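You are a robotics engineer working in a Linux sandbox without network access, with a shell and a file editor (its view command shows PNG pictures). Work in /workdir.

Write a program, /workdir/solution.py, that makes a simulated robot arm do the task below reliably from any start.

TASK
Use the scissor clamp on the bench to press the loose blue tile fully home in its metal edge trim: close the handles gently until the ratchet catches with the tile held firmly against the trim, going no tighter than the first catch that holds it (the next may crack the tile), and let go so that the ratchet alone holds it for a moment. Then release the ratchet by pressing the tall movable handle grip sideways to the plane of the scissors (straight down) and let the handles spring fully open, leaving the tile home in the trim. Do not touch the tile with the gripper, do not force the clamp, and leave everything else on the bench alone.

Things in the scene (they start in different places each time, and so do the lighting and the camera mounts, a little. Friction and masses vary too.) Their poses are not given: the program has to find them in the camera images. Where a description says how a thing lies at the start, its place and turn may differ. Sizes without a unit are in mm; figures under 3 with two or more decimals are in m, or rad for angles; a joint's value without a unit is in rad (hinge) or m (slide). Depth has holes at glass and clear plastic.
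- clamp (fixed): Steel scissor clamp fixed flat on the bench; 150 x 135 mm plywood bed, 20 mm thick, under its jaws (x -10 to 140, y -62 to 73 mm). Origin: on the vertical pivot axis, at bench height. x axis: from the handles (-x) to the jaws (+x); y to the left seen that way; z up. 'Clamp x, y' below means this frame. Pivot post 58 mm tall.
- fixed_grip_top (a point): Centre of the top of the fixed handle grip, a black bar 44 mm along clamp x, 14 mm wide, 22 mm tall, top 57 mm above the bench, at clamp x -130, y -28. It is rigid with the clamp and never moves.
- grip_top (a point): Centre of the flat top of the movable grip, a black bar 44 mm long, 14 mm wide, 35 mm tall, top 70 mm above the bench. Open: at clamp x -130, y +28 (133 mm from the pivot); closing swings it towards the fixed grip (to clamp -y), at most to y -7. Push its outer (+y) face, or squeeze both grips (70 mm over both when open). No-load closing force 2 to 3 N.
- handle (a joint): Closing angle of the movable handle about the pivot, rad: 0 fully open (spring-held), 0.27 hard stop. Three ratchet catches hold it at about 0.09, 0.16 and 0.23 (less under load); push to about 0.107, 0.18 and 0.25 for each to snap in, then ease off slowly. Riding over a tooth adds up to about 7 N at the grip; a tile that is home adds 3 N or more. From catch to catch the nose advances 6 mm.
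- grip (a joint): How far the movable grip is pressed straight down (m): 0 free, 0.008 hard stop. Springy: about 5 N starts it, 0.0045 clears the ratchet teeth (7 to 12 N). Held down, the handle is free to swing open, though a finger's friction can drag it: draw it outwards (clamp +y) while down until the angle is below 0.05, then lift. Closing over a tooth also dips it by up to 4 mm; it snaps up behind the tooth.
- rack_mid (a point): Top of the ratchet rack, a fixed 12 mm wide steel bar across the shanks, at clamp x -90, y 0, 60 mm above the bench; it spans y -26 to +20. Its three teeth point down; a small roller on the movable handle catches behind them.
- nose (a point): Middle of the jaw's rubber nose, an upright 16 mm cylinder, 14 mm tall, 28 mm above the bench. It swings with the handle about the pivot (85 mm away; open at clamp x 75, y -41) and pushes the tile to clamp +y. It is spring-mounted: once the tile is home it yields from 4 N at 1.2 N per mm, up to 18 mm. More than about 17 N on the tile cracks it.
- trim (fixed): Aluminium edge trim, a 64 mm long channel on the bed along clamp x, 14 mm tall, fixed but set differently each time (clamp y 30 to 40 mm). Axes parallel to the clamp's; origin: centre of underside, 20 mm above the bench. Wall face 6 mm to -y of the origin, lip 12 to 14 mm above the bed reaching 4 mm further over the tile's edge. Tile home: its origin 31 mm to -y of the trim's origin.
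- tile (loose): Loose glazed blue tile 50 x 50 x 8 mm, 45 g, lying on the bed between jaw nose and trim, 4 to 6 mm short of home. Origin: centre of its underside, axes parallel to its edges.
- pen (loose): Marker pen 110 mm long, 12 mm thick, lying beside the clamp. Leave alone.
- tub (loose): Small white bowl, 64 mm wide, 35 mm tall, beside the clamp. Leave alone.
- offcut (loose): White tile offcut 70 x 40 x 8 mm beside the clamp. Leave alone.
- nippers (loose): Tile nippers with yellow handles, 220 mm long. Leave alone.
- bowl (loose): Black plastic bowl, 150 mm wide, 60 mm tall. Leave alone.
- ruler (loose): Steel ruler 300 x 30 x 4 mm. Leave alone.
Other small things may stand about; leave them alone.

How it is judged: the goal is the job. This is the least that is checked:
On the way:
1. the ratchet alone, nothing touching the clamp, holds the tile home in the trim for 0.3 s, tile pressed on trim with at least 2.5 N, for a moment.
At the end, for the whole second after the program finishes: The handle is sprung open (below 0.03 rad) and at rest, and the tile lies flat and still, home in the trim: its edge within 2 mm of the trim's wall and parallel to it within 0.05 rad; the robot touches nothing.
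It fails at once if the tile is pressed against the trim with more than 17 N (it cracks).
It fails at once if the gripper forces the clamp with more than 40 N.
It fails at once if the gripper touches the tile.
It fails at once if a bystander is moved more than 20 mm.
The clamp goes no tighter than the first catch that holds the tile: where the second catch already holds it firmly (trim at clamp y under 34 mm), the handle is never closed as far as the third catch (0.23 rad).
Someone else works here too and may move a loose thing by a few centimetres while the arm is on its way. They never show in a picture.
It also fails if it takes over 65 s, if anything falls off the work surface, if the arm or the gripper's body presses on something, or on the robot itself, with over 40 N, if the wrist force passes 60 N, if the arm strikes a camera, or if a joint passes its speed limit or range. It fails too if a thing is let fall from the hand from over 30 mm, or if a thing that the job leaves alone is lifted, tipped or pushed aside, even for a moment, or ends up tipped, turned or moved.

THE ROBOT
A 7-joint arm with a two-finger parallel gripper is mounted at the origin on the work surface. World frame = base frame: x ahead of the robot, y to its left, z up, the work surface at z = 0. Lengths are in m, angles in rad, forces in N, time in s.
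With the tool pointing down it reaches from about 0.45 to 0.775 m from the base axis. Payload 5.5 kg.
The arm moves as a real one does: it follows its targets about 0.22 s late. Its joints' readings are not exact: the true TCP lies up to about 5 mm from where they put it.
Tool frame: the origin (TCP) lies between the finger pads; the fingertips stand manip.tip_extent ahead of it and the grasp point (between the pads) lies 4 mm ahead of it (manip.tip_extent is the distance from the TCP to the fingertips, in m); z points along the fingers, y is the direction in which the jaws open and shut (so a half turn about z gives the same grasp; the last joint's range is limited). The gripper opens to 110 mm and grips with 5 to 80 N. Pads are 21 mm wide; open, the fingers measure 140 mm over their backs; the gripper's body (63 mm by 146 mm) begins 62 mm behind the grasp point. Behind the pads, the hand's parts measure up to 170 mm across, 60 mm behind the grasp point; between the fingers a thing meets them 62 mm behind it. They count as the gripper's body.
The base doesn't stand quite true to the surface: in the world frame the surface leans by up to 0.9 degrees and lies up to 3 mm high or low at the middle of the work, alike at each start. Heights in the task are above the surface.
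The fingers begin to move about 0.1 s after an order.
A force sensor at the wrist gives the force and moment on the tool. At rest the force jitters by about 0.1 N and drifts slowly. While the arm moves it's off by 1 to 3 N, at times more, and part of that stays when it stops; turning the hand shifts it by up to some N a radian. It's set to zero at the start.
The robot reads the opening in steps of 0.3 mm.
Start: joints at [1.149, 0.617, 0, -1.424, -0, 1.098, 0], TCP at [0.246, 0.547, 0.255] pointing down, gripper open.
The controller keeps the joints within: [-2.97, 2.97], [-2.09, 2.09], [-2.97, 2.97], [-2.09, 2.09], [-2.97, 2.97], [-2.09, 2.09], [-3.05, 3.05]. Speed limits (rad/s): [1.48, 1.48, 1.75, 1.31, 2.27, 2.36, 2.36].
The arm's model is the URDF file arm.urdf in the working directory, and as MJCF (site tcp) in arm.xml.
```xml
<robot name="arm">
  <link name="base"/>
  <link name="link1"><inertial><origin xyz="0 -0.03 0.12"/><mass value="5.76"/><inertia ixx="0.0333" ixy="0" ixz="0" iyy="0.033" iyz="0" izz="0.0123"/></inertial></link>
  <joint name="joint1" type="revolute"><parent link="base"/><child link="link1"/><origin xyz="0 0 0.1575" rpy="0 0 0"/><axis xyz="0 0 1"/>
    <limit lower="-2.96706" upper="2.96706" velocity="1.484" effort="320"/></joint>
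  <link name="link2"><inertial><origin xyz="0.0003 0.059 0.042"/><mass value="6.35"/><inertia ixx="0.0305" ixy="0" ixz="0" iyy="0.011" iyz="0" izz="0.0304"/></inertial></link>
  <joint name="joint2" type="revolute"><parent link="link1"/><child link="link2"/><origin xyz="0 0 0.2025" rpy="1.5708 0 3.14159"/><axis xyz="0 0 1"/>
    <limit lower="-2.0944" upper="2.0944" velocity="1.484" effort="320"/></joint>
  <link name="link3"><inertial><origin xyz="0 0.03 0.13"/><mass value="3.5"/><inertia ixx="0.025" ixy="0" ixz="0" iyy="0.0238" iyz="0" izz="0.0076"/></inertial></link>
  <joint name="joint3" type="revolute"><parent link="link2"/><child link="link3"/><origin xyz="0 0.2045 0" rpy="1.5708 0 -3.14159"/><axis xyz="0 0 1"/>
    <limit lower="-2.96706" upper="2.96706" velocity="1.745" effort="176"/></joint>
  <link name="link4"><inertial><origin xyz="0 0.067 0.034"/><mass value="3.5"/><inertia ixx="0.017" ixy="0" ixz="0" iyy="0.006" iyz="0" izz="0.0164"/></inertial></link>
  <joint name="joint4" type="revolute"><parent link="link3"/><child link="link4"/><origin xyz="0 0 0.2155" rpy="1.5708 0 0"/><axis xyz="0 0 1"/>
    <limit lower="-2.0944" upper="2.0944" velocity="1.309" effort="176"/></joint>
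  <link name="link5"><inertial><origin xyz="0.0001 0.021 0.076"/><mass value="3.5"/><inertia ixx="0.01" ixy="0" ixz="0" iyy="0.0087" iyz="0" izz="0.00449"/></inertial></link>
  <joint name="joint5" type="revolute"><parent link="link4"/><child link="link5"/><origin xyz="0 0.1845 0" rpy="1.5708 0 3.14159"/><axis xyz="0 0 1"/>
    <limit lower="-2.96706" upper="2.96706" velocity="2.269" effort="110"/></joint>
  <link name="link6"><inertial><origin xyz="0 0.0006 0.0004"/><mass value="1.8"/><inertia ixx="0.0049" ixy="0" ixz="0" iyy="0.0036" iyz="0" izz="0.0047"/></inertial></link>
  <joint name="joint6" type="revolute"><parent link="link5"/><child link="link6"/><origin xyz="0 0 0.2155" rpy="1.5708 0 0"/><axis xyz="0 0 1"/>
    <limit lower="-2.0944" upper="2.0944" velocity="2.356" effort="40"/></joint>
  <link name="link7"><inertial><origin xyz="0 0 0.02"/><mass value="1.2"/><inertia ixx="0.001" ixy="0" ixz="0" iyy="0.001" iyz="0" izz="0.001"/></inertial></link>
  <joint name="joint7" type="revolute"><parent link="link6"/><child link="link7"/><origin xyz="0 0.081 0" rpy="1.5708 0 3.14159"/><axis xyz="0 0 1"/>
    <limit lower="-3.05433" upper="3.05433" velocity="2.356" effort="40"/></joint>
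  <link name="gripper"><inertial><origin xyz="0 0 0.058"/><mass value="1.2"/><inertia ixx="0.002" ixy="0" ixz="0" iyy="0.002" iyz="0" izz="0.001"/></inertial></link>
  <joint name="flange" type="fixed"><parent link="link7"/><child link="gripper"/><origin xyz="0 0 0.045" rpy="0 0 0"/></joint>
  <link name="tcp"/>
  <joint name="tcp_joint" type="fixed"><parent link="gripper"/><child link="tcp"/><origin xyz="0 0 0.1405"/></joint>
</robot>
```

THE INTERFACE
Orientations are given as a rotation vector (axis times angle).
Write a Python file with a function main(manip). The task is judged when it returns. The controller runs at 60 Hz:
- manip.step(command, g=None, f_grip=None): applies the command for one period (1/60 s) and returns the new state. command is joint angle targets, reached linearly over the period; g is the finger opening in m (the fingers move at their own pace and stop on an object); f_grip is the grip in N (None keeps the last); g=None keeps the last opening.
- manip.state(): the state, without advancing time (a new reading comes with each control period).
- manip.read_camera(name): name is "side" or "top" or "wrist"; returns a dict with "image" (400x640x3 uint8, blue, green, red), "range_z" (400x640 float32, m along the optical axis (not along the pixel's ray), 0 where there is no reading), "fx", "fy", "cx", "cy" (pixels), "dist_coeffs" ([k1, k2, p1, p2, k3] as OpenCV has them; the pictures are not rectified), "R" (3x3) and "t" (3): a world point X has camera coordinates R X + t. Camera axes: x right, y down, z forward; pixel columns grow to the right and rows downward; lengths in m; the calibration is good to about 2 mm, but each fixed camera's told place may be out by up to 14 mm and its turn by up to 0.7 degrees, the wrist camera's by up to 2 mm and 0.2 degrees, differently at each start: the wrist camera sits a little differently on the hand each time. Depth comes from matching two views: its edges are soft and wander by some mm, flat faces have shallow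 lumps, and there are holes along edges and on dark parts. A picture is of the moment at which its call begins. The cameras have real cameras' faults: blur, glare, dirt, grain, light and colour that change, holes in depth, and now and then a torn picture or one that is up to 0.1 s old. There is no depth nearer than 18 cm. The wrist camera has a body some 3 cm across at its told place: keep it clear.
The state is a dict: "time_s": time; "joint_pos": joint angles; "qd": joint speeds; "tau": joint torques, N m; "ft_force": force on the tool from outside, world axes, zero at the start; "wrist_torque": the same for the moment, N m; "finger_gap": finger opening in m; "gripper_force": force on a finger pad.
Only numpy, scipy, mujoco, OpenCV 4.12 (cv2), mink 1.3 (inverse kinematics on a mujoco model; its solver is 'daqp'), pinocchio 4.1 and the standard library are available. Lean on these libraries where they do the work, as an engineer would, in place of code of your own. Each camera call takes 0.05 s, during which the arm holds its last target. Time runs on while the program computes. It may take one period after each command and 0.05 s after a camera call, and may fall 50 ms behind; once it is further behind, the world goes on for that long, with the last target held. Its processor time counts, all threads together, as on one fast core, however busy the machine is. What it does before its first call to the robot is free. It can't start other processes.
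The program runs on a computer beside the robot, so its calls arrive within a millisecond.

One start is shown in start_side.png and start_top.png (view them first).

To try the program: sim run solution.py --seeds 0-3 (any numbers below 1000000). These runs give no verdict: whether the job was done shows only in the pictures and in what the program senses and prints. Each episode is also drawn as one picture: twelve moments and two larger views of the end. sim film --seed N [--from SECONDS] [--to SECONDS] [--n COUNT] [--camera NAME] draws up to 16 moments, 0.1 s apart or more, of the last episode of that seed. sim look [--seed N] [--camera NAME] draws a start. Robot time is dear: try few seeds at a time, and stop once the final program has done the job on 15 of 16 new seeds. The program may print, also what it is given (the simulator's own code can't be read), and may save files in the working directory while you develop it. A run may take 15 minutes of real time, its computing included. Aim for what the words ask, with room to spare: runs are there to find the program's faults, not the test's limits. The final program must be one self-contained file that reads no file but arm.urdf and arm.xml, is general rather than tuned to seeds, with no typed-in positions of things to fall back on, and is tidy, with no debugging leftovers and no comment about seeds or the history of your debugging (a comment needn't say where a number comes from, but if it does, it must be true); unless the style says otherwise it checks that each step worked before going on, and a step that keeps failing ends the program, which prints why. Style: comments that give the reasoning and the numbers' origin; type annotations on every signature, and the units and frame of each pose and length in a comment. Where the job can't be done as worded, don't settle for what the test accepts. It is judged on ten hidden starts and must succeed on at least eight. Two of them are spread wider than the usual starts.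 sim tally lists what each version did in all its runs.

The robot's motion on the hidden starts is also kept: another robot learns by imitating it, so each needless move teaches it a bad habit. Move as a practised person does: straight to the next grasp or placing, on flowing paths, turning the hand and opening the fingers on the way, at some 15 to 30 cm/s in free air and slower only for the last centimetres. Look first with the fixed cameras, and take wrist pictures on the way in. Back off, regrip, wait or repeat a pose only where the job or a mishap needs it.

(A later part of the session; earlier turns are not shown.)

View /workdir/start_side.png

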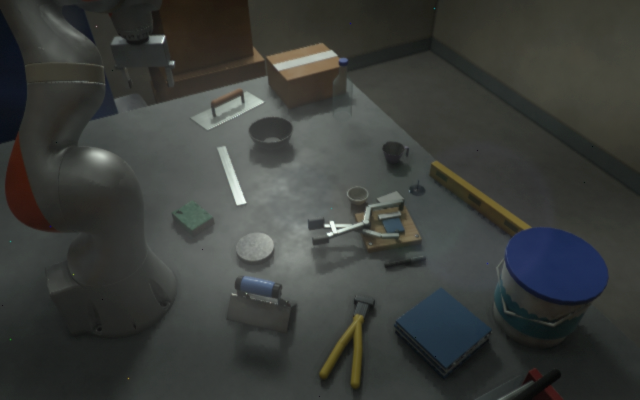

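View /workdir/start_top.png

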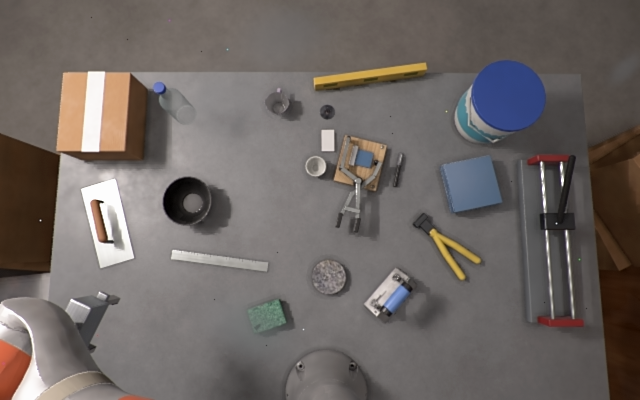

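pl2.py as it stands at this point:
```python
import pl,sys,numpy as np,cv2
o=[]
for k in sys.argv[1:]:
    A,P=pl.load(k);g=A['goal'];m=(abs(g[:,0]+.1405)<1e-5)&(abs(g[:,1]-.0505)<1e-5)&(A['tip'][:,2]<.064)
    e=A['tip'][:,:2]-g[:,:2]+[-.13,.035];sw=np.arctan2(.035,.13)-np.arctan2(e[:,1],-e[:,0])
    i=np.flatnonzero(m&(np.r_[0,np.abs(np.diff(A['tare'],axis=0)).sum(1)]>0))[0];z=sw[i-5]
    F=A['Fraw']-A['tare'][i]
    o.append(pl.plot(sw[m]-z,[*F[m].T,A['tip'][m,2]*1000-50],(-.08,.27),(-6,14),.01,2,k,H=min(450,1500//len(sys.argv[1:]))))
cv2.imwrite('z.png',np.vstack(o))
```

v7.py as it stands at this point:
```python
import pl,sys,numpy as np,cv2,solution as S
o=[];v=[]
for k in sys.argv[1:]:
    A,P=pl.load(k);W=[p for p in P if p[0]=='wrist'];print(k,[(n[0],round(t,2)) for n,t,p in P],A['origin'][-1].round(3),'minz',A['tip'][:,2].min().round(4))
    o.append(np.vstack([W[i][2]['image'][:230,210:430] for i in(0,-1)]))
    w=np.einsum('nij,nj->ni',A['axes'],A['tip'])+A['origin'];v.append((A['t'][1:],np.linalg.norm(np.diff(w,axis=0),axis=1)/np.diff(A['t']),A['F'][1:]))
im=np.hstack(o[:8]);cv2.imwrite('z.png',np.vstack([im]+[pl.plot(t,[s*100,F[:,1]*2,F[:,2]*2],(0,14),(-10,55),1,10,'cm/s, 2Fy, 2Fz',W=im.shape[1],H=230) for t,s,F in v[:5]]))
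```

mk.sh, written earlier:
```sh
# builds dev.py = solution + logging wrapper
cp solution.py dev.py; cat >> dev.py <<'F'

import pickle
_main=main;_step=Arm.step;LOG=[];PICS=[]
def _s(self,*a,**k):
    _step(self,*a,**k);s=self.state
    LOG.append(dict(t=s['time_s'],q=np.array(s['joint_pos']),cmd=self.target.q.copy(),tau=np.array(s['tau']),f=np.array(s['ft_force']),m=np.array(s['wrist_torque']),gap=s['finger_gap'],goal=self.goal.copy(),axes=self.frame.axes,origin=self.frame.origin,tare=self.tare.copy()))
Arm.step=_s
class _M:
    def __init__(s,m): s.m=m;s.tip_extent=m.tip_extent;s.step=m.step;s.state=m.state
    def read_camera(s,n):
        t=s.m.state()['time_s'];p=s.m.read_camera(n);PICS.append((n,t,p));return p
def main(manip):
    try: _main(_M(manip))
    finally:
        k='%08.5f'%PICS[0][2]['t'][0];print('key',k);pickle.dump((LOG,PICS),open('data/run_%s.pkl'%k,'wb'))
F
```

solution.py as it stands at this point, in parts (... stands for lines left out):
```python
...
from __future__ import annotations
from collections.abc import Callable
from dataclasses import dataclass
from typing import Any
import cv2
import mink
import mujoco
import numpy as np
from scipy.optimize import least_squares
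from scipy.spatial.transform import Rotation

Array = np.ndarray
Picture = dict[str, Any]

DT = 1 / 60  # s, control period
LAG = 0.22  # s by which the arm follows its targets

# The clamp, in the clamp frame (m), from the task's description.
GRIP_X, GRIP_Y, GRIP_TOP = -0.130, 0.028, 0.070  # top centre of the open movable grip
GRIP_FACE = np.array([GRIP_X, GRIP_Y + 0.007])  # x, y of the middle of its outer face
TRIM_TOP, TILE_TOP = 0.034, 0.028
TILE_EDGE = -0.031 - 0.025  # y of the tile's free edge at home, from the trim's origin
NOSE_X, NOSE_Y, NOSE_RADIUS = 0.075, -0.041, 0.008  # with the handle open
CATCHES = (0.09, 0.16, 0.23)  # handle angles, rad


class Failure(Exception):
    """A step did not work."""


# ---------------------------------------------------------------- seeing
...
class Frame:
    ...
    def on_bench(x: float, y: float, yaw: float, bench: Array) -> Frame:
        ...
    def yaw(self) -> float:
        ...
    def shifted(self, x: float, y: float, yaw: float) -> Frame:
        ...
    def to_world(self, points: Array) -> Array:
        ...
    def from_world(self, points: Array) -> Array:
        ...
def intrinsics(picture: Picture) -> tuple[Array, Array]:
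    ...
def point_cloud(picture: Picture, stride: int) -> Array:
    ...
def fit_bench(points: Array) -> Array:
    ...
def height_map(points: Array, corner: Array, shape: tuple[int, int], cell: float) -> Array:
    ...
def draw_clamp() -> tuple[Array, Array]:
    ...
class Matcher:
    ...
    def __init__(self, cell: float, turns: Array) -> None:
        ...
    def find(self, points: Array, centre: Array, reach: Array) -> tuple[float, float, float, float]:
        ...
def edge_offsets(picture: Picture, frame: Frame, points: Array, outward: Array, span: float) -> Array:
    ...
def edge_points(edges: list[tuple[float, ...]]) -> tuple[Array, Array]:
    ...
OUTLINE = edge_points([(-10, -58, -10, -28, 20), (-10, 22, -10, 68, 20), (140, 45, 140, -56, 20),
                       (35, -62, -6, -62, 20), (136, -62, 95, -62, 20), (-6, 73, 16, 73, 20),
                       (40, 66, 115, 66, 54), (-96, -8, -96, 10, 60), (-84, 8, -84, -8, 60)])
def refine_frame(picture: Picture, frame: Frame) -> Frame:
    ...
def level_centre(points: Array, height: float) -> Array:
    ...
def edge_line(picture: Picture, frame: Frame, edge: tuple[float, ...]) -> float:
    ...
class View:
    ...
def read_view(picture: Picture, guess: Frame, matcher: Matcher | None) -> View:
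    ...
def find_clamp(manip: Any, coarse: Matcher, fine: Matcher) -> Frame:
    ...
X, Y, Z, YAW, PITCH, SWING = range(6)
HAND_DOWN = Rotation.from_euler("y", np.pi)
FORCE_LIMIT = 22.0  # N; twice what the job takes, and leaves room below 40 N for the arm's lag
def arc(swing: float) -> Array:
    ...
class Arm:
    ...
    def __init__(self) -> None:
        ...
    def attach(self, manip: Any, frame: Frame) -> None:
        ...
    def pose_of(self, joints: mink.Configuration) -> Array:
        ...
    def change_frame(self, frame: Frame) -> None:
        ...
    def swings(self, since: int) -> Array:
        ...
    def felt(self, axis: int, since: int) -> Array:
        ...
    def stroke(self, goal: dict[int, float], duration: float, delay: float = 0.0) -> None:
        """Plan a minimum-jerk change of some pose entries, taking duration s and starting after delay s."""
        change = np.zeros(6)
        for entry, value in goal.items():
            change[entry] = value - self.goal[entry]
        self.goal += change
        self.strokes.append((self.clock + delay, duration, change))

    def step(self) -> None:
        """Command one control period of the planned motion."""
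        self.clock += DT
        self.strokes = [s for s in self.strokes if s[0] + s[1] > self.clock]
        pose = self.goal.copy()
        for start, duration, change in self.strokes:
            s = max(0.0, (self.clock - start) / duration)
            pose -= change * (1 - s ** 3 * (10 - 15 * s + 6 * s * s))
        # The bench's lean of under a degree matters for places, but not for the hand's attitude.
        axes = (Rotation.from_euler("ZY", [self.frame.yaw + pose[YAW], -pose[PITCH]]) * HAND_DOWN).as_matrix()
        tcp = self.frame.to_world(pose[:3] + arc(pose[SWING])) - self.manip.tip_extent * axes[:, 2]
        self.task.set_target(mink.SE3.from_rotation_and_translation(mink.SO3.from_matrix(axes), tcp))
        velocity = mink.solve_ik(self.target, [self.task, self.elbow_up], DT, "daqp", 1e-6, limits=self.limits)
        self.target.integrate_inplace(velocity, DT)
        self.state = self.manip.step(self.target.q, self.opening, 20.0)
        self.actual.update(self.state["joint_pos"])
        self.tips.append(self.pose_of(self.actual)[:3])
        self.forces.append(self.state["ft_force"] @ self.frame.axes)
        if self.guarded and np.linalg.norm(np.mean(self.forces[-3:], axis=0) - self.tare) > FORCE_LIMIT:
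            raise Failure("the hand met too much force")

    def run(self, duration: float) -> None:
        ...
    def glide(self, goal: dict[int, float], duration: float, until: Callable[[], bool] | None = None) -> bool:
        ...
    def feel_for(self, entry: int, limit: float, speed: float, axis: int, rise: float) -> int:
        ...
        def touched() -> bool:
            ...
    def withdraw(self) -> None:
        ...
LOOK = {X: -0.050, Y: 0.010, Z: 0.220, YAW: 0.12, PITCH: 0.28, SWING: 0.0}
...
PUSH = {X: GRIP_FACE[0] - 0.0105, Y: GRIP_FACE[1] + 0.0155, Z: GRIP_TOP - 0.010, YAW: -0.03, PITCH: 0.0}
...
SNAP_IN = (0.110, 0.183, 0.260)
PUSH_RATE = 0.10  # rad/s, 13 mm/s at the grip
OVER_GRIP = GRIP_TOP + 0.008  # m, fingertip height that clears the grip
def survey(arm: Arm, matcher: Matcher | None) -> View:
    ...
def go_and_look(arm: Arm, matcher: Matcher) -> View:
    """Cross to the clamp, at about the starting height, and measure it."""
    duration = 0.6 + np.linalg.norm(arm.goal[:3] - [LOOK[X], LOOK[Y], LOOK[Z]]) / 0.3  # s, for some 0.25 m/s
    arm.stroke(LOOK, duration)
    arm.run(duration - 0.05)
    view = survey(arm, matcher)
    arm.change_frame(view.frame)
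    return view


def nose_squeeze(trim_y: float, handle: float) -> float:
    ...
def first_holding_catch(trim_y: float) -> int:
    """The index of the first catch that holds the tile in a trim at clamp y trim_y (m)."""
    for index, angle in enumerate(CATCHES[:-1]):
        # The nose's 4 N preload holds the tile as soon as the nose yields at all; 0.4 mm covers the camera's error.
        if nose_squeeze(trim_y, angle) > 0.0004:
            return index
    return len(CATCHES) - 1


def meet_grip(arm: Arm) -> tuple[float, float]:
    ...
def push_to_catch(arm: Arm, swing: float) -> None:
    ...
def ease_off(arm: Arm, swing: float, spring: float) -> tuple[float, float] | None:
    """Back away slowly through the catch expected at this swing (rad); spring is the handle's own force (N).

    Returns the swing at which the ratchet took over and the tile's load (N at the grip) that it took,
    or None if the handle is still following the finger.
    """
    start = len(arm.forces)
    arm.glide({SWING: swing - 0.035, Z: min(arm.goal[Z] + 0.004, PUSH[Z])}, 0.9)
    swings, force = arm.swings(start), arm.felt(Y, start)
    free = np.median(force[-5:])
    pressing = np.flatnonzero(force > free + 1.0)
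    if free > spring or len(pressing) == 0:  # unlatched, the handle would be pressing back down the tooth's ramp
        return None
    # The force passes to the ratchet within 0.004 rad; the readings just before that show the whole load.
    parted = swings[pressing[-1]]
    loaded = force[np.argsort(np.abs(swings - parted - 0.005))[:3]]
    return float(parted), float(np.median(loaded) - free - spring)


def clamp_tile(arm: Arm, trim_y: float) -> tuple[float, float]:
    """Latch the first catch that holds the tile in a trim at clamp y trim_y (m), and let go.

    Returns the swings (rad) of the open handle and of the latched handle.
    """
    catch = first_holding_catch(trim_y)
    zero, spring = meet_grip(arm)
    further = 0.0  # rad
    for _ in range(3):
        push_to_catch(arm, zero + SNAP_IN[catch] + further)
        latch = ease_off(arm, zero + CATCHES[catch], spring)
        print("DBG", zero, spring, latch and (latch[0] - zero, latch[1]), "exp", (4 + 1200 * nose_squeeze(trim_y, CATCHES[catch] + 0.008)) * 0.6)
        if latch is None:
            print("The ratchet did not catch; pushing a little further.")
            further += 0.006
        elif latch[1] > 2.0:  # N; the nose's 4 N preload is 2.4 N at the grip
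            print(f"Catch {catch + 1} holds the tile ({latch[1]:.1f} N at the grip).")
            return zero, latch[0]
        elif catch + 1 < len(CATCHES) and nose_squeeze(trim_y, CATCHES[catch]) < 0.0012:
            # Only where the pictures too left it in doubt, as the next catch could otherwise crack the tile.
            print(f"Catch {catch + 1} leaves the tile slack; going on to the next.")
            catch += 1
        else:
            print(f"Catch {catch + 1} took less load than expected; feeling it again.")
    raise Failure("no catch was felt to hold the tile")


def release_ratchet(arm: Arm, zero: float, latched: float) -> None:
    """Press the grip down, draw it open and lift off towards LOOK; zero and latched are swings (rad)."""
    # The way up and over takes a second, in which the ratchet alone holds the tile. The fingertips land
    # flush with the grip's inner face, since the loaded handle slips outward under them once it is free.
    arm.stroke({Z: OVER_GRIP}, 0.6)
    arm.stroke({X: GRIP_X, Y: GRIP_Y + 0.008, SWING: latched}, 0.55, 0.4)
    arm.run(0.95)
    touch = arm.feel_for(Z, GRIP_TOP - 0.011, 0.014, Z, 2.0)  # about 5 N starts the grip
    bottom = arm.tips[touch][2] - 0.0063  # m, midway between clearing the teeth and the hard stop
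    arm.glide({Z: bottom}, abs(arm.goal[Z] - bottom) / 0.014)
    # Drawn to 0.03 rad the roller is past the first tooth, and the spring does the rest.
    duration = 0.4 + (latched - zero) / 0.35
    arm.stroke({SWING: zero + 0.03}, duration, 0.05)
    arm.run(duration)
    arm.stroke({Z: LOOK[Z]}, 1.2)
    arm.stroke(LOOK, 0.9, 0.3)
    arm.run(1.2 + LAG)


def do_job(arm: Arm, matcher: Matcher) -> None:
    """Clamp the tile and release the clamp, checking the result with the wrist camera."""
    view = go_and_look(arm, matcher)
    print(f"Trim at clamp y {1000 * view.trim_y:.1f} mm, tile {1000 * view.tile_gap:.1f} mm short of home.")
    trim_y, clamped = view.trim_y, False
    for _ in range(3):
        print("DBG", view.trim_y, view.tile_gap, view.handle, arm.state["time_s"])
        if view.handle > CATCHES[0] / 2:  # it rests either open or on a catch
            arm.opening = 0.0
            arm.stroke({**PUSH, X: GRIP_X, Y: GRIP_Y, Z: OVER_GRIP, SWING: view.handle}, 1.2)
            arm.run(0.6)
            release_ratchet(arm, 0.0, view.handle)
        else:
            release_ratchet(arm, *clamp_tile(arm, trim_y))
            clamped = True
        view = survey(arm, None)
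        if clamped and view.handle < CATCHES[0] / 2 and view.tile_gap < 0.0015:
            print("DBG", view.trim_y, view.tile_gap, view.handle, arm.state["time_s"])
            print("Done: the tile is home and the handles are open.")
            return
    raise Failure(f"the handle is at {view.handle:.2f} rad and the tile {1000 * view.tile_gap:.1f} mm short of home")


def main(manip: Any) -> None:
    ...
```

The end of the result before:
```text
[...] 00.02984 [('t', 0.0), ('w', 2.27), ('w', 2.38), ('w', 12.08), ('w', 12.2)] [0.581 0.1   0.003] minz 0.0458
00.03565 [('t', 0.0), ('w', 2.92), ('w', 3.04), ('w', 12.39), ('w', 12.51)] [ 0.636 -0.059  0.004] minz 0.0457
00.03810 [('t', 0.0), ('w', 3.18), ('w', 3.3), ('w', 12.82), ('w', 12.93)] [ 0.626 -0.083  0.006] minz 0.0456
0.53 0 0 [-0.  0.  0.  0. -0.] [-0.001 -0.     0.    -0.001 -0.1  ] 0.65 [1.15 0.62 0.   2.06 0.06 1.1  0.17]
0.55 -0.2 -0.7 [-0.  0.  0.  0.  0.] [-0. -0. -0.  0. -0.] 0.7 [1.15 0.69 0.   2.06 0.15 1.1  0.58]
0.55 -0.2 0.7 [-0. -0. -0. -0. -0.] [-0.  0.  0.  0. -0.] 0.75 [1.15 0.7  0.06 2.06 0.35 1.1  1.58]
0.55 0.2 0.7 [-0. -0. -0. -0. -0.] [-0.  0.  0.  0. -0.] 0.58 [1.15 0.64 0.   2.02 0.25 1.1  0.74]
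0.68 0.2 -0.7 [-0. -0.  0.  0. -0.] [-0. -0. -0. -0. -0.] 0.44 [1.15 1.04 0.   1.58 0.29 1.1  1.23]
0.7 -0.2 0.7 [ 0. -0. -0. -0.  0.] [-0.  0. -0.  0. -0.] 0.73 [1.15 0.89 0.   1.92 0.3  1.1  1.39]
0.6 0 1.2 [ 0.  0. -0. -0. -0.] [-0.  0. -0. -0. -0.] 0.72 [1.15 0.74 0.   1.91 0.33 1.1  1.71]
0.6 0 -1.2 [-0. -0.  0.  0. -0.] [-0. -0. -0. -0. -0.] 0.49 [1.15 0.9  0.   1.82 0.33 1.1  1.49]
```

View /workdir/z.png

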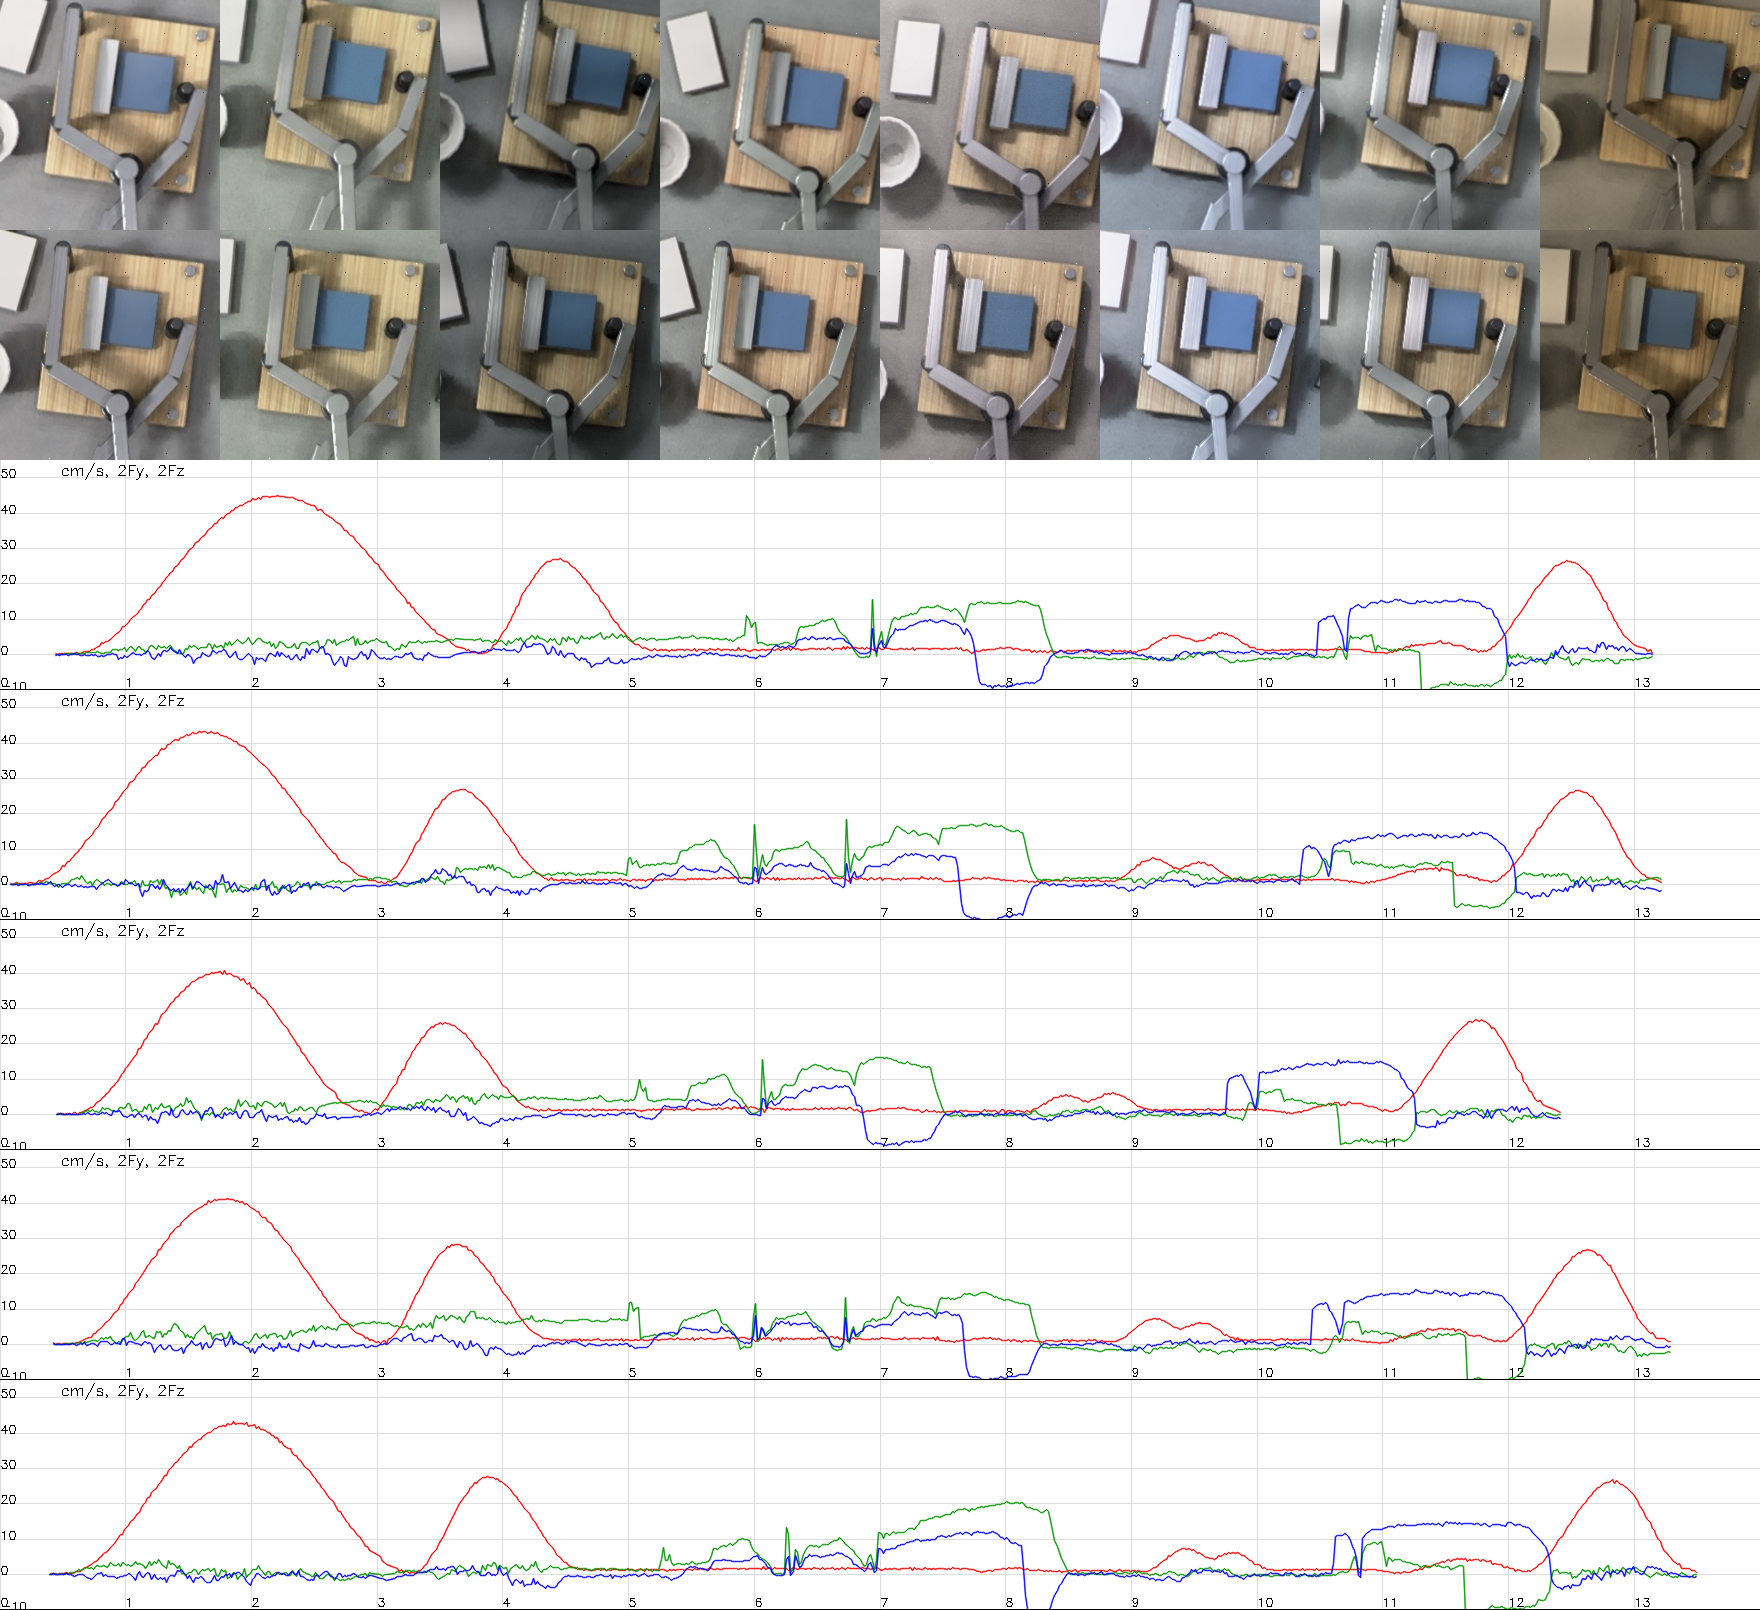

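```bash
cd /workdir; python - <<'E'
s=open('solution.py').read()
def r(a,b):
    global s
    assert s.count(a)==1,a
    s=s.replace(a,b)
r('''CATCHES = (0.09, 0.16, 0.23)  # handle angles, rad
''','''# Handle angles (rad) at which the ratchet was felt to take over; the task says about 0.09, 0.16 and 0.23.
CATCHES = (0.097, 0.167, 0.240)
''')
r("SWING: swing - 0.035,","SWING: swing - 0.043,")
r("0.4 mm covers","0.5 mm covers");r("> 0.0004:","> 0.0005:")
r('''

def arc(''','''CRUISE, RAMP = 0.3, 0.9  # m/s on the long crossing, and s to gain or lose that speed


def progress(time: float, duration: float) -> float:
    """The share of a stroke done after time s: it gains speed smoothly, cruises if it is long, and slows."""
    if time > duration / 2:
        return 1.0 - progress(duration - time, duration)
    ramp = min(RAMP, duration / 2)
    share = min(max(time / ramp, 0.0), 1.0)
    return (ramp * (share ** 3 - share ** 4 / 2) + max(time - ramp, 0.0)) / (duration - ramp)


def arc(''')
r('''            s = max(0.0, (self.clock - start) / duration)
            pose -= change * (1 - s ** 3 * (10 - 15 * s + 6 * s * s))
''','''            pose -= change * (1 - progress(self.clock - start, duration))
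''')
r("Plan a minimum-jerk change","Plan a smooth change")
r('''    duration = 0.6 + np.linalg.norm(arm.goal[:3] - [LOOK[X], LOOK[Y], LOOK[Z]]) / 0.3  # s, for some 0.25 m/s
    arm.stroke(LOOK, duration)
    arm.run(duration - 0.05)
''','''    duration = RAMP + np.linalg.norm(arm.goal[:3] - [LOOK[X], LOOK[Y], LOOK[Z]]) / CRUISE
    # The hand starts to sink as it arrives, so it rounds the corner slowly enough for pictures without stopping.
    arm.stroke({**LOOK, Z: LOOK[Z] + 0.015}, duration)
    arm.stroke({Z: LOOK[Z] - 0.010}, 1.0, duration - 0.4)
    arm.run(duration - 0.05)
''')
r("# The clamp, in the clamp frame (m), from the task's description.","# The clamp's sizes and places (clamp frame, m), from the task's description.")
open('solution.py','w').write(s)
E
sh mk.sh
# A: second catch forced at a borderline trim; B: wrong belief (slack second catch) plus a release that is not pressed deep enough, plus a short first push
cp dev.py injA.py; echo "first_holding_catch=lambda y:1" >> injA.py
sed -e 's/trim_y, clamped = view.trim_y, False/trim_y, clamped = 0.0353, False/' -e 's/further = 0.0  # rad/further = 0.0/' -e 's/^    bottom = arm.tips\[touch\]\[2\] - 0.0063/    N.append(1);bottom = arm.tips[touch][2] - (0.0063 if len(N)>1 else 0.001)/' dev.py > injB.py; echo "N=[]" >> injB.py
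sed -e 's/push_to_catch(arm, zero + SNAP_IN\[catch\] + further)/push_to_catch(arm, zero + SNAP_IN[catch] + (further or -0.035))/' dev.py > injC.py
sim run injA.py --seeds 14; sim run injB.py --seeds 11; sim run injC.py --seeds 16; python pl2.py 00.00649 00.03525 00.03565; cp z.png z2.png; python v7.py 00.00649 00.03565 00.03525 00.00649 00.03565 00.03525 00.03525 00.03525 >/dev/null
```

View /workdir/z2.png

View /workdir/z.png

```text
seed 14: ran (13.88 s)
  peaks (forces smoothed over 0.04 s; joint_speed as a share of its limit): {'wrist_N': 8.79, 'joint_speed': 0.48}
  printed:
    Trim at clamp y 35.6 mm, tile 5.0 mm short of home.
    DBG 0.03564980594145516 0.005026709631921712 -0.0020627391758968883 3.0667
    DBG -0.014378644447270994 1.865194691726984 (0.1693876669387786, 2.9826552764968106) exp 3.144851723732835
    Catch 2 holds the tile (3.0 N at the grip).
    DBG 0.035530720317108785 -0.0002470984854313317 0.005696659121716352 12.5333
    Done: the tile is home and the handles are open.
    key 00.00649
seed 14 drawn, picture: /workdir/pics/film_29_14.png
1 run
seed 11: ran (21.78 s)
  peaks (forces smoothed over 0.04 s; joint_speed as a share of its limit): {'wrist_N': 8.97, 'joint_speed': 0.39}
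  printed:
    Trim at clamp y 38.9 mm, tile 3.8 mm short of home.
    DBG 0.03892920932287205 0.0038274023258700832 0.007086508010173853 3.15
    DBG -0.02113213926985652 1.717139916910327 (0.17108066686544893, 0.14147530891698779) exp 3.3967120015805494
    Catch 2 leaves the tile slack; going on to the next.
    DBG -0.02113213926985652 1.717139916910327 (0.24336685057072205, 4.95191247505928) exp 7.702300403997984
    Catch 3 holds the tile (5.0 N at the grip).
    DBG 0.03888687835673042 -0.0005316998210355365 0.16982729967050142 15.45
    DBG 0.03880010522082672 -0.0005533997723141965 0.009172164097970115 20.4333
    Done: the tile is home and the handles are open.
    key 00.03525
seed 11 drawn, picture: /workdir/pics/film_30_11.png
1 run
seed 16: ran (15.67 s)
  peaks (forces smoothed over 0.04 s; joint_speed as a share of its limit): {'wrist_N': 21.22, 'joint_speed': 0.42}
  printed:
    Trim at clamp y 30.7 mm, tile 6.6 mm short of home.
    DBG 0.030732171149125756 0.006624524929869164 0.0031112992470278544 3.2667
    DBG -0.017928044875515525 1.6073603934507998 None exp 6.685548774210003
    The ratchet did not catch; pushing a little further.
    DBG -0.017928044875515525 1.6073603934507998 (0.1707383117036506, 6.3491691213259775) exp 6.685548774210003
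    Catch 2 holds the tile (6.3 N at the grip).
    DBG 0.03054096687898707 -0.00014309230799677136 -0.0037485530028235625 14.3167
    Done: the tile is home and the handles are open.
    key 00.03565
seed 16 drawn, picture: /workdir/pics/film_31_16.png
1 run
```

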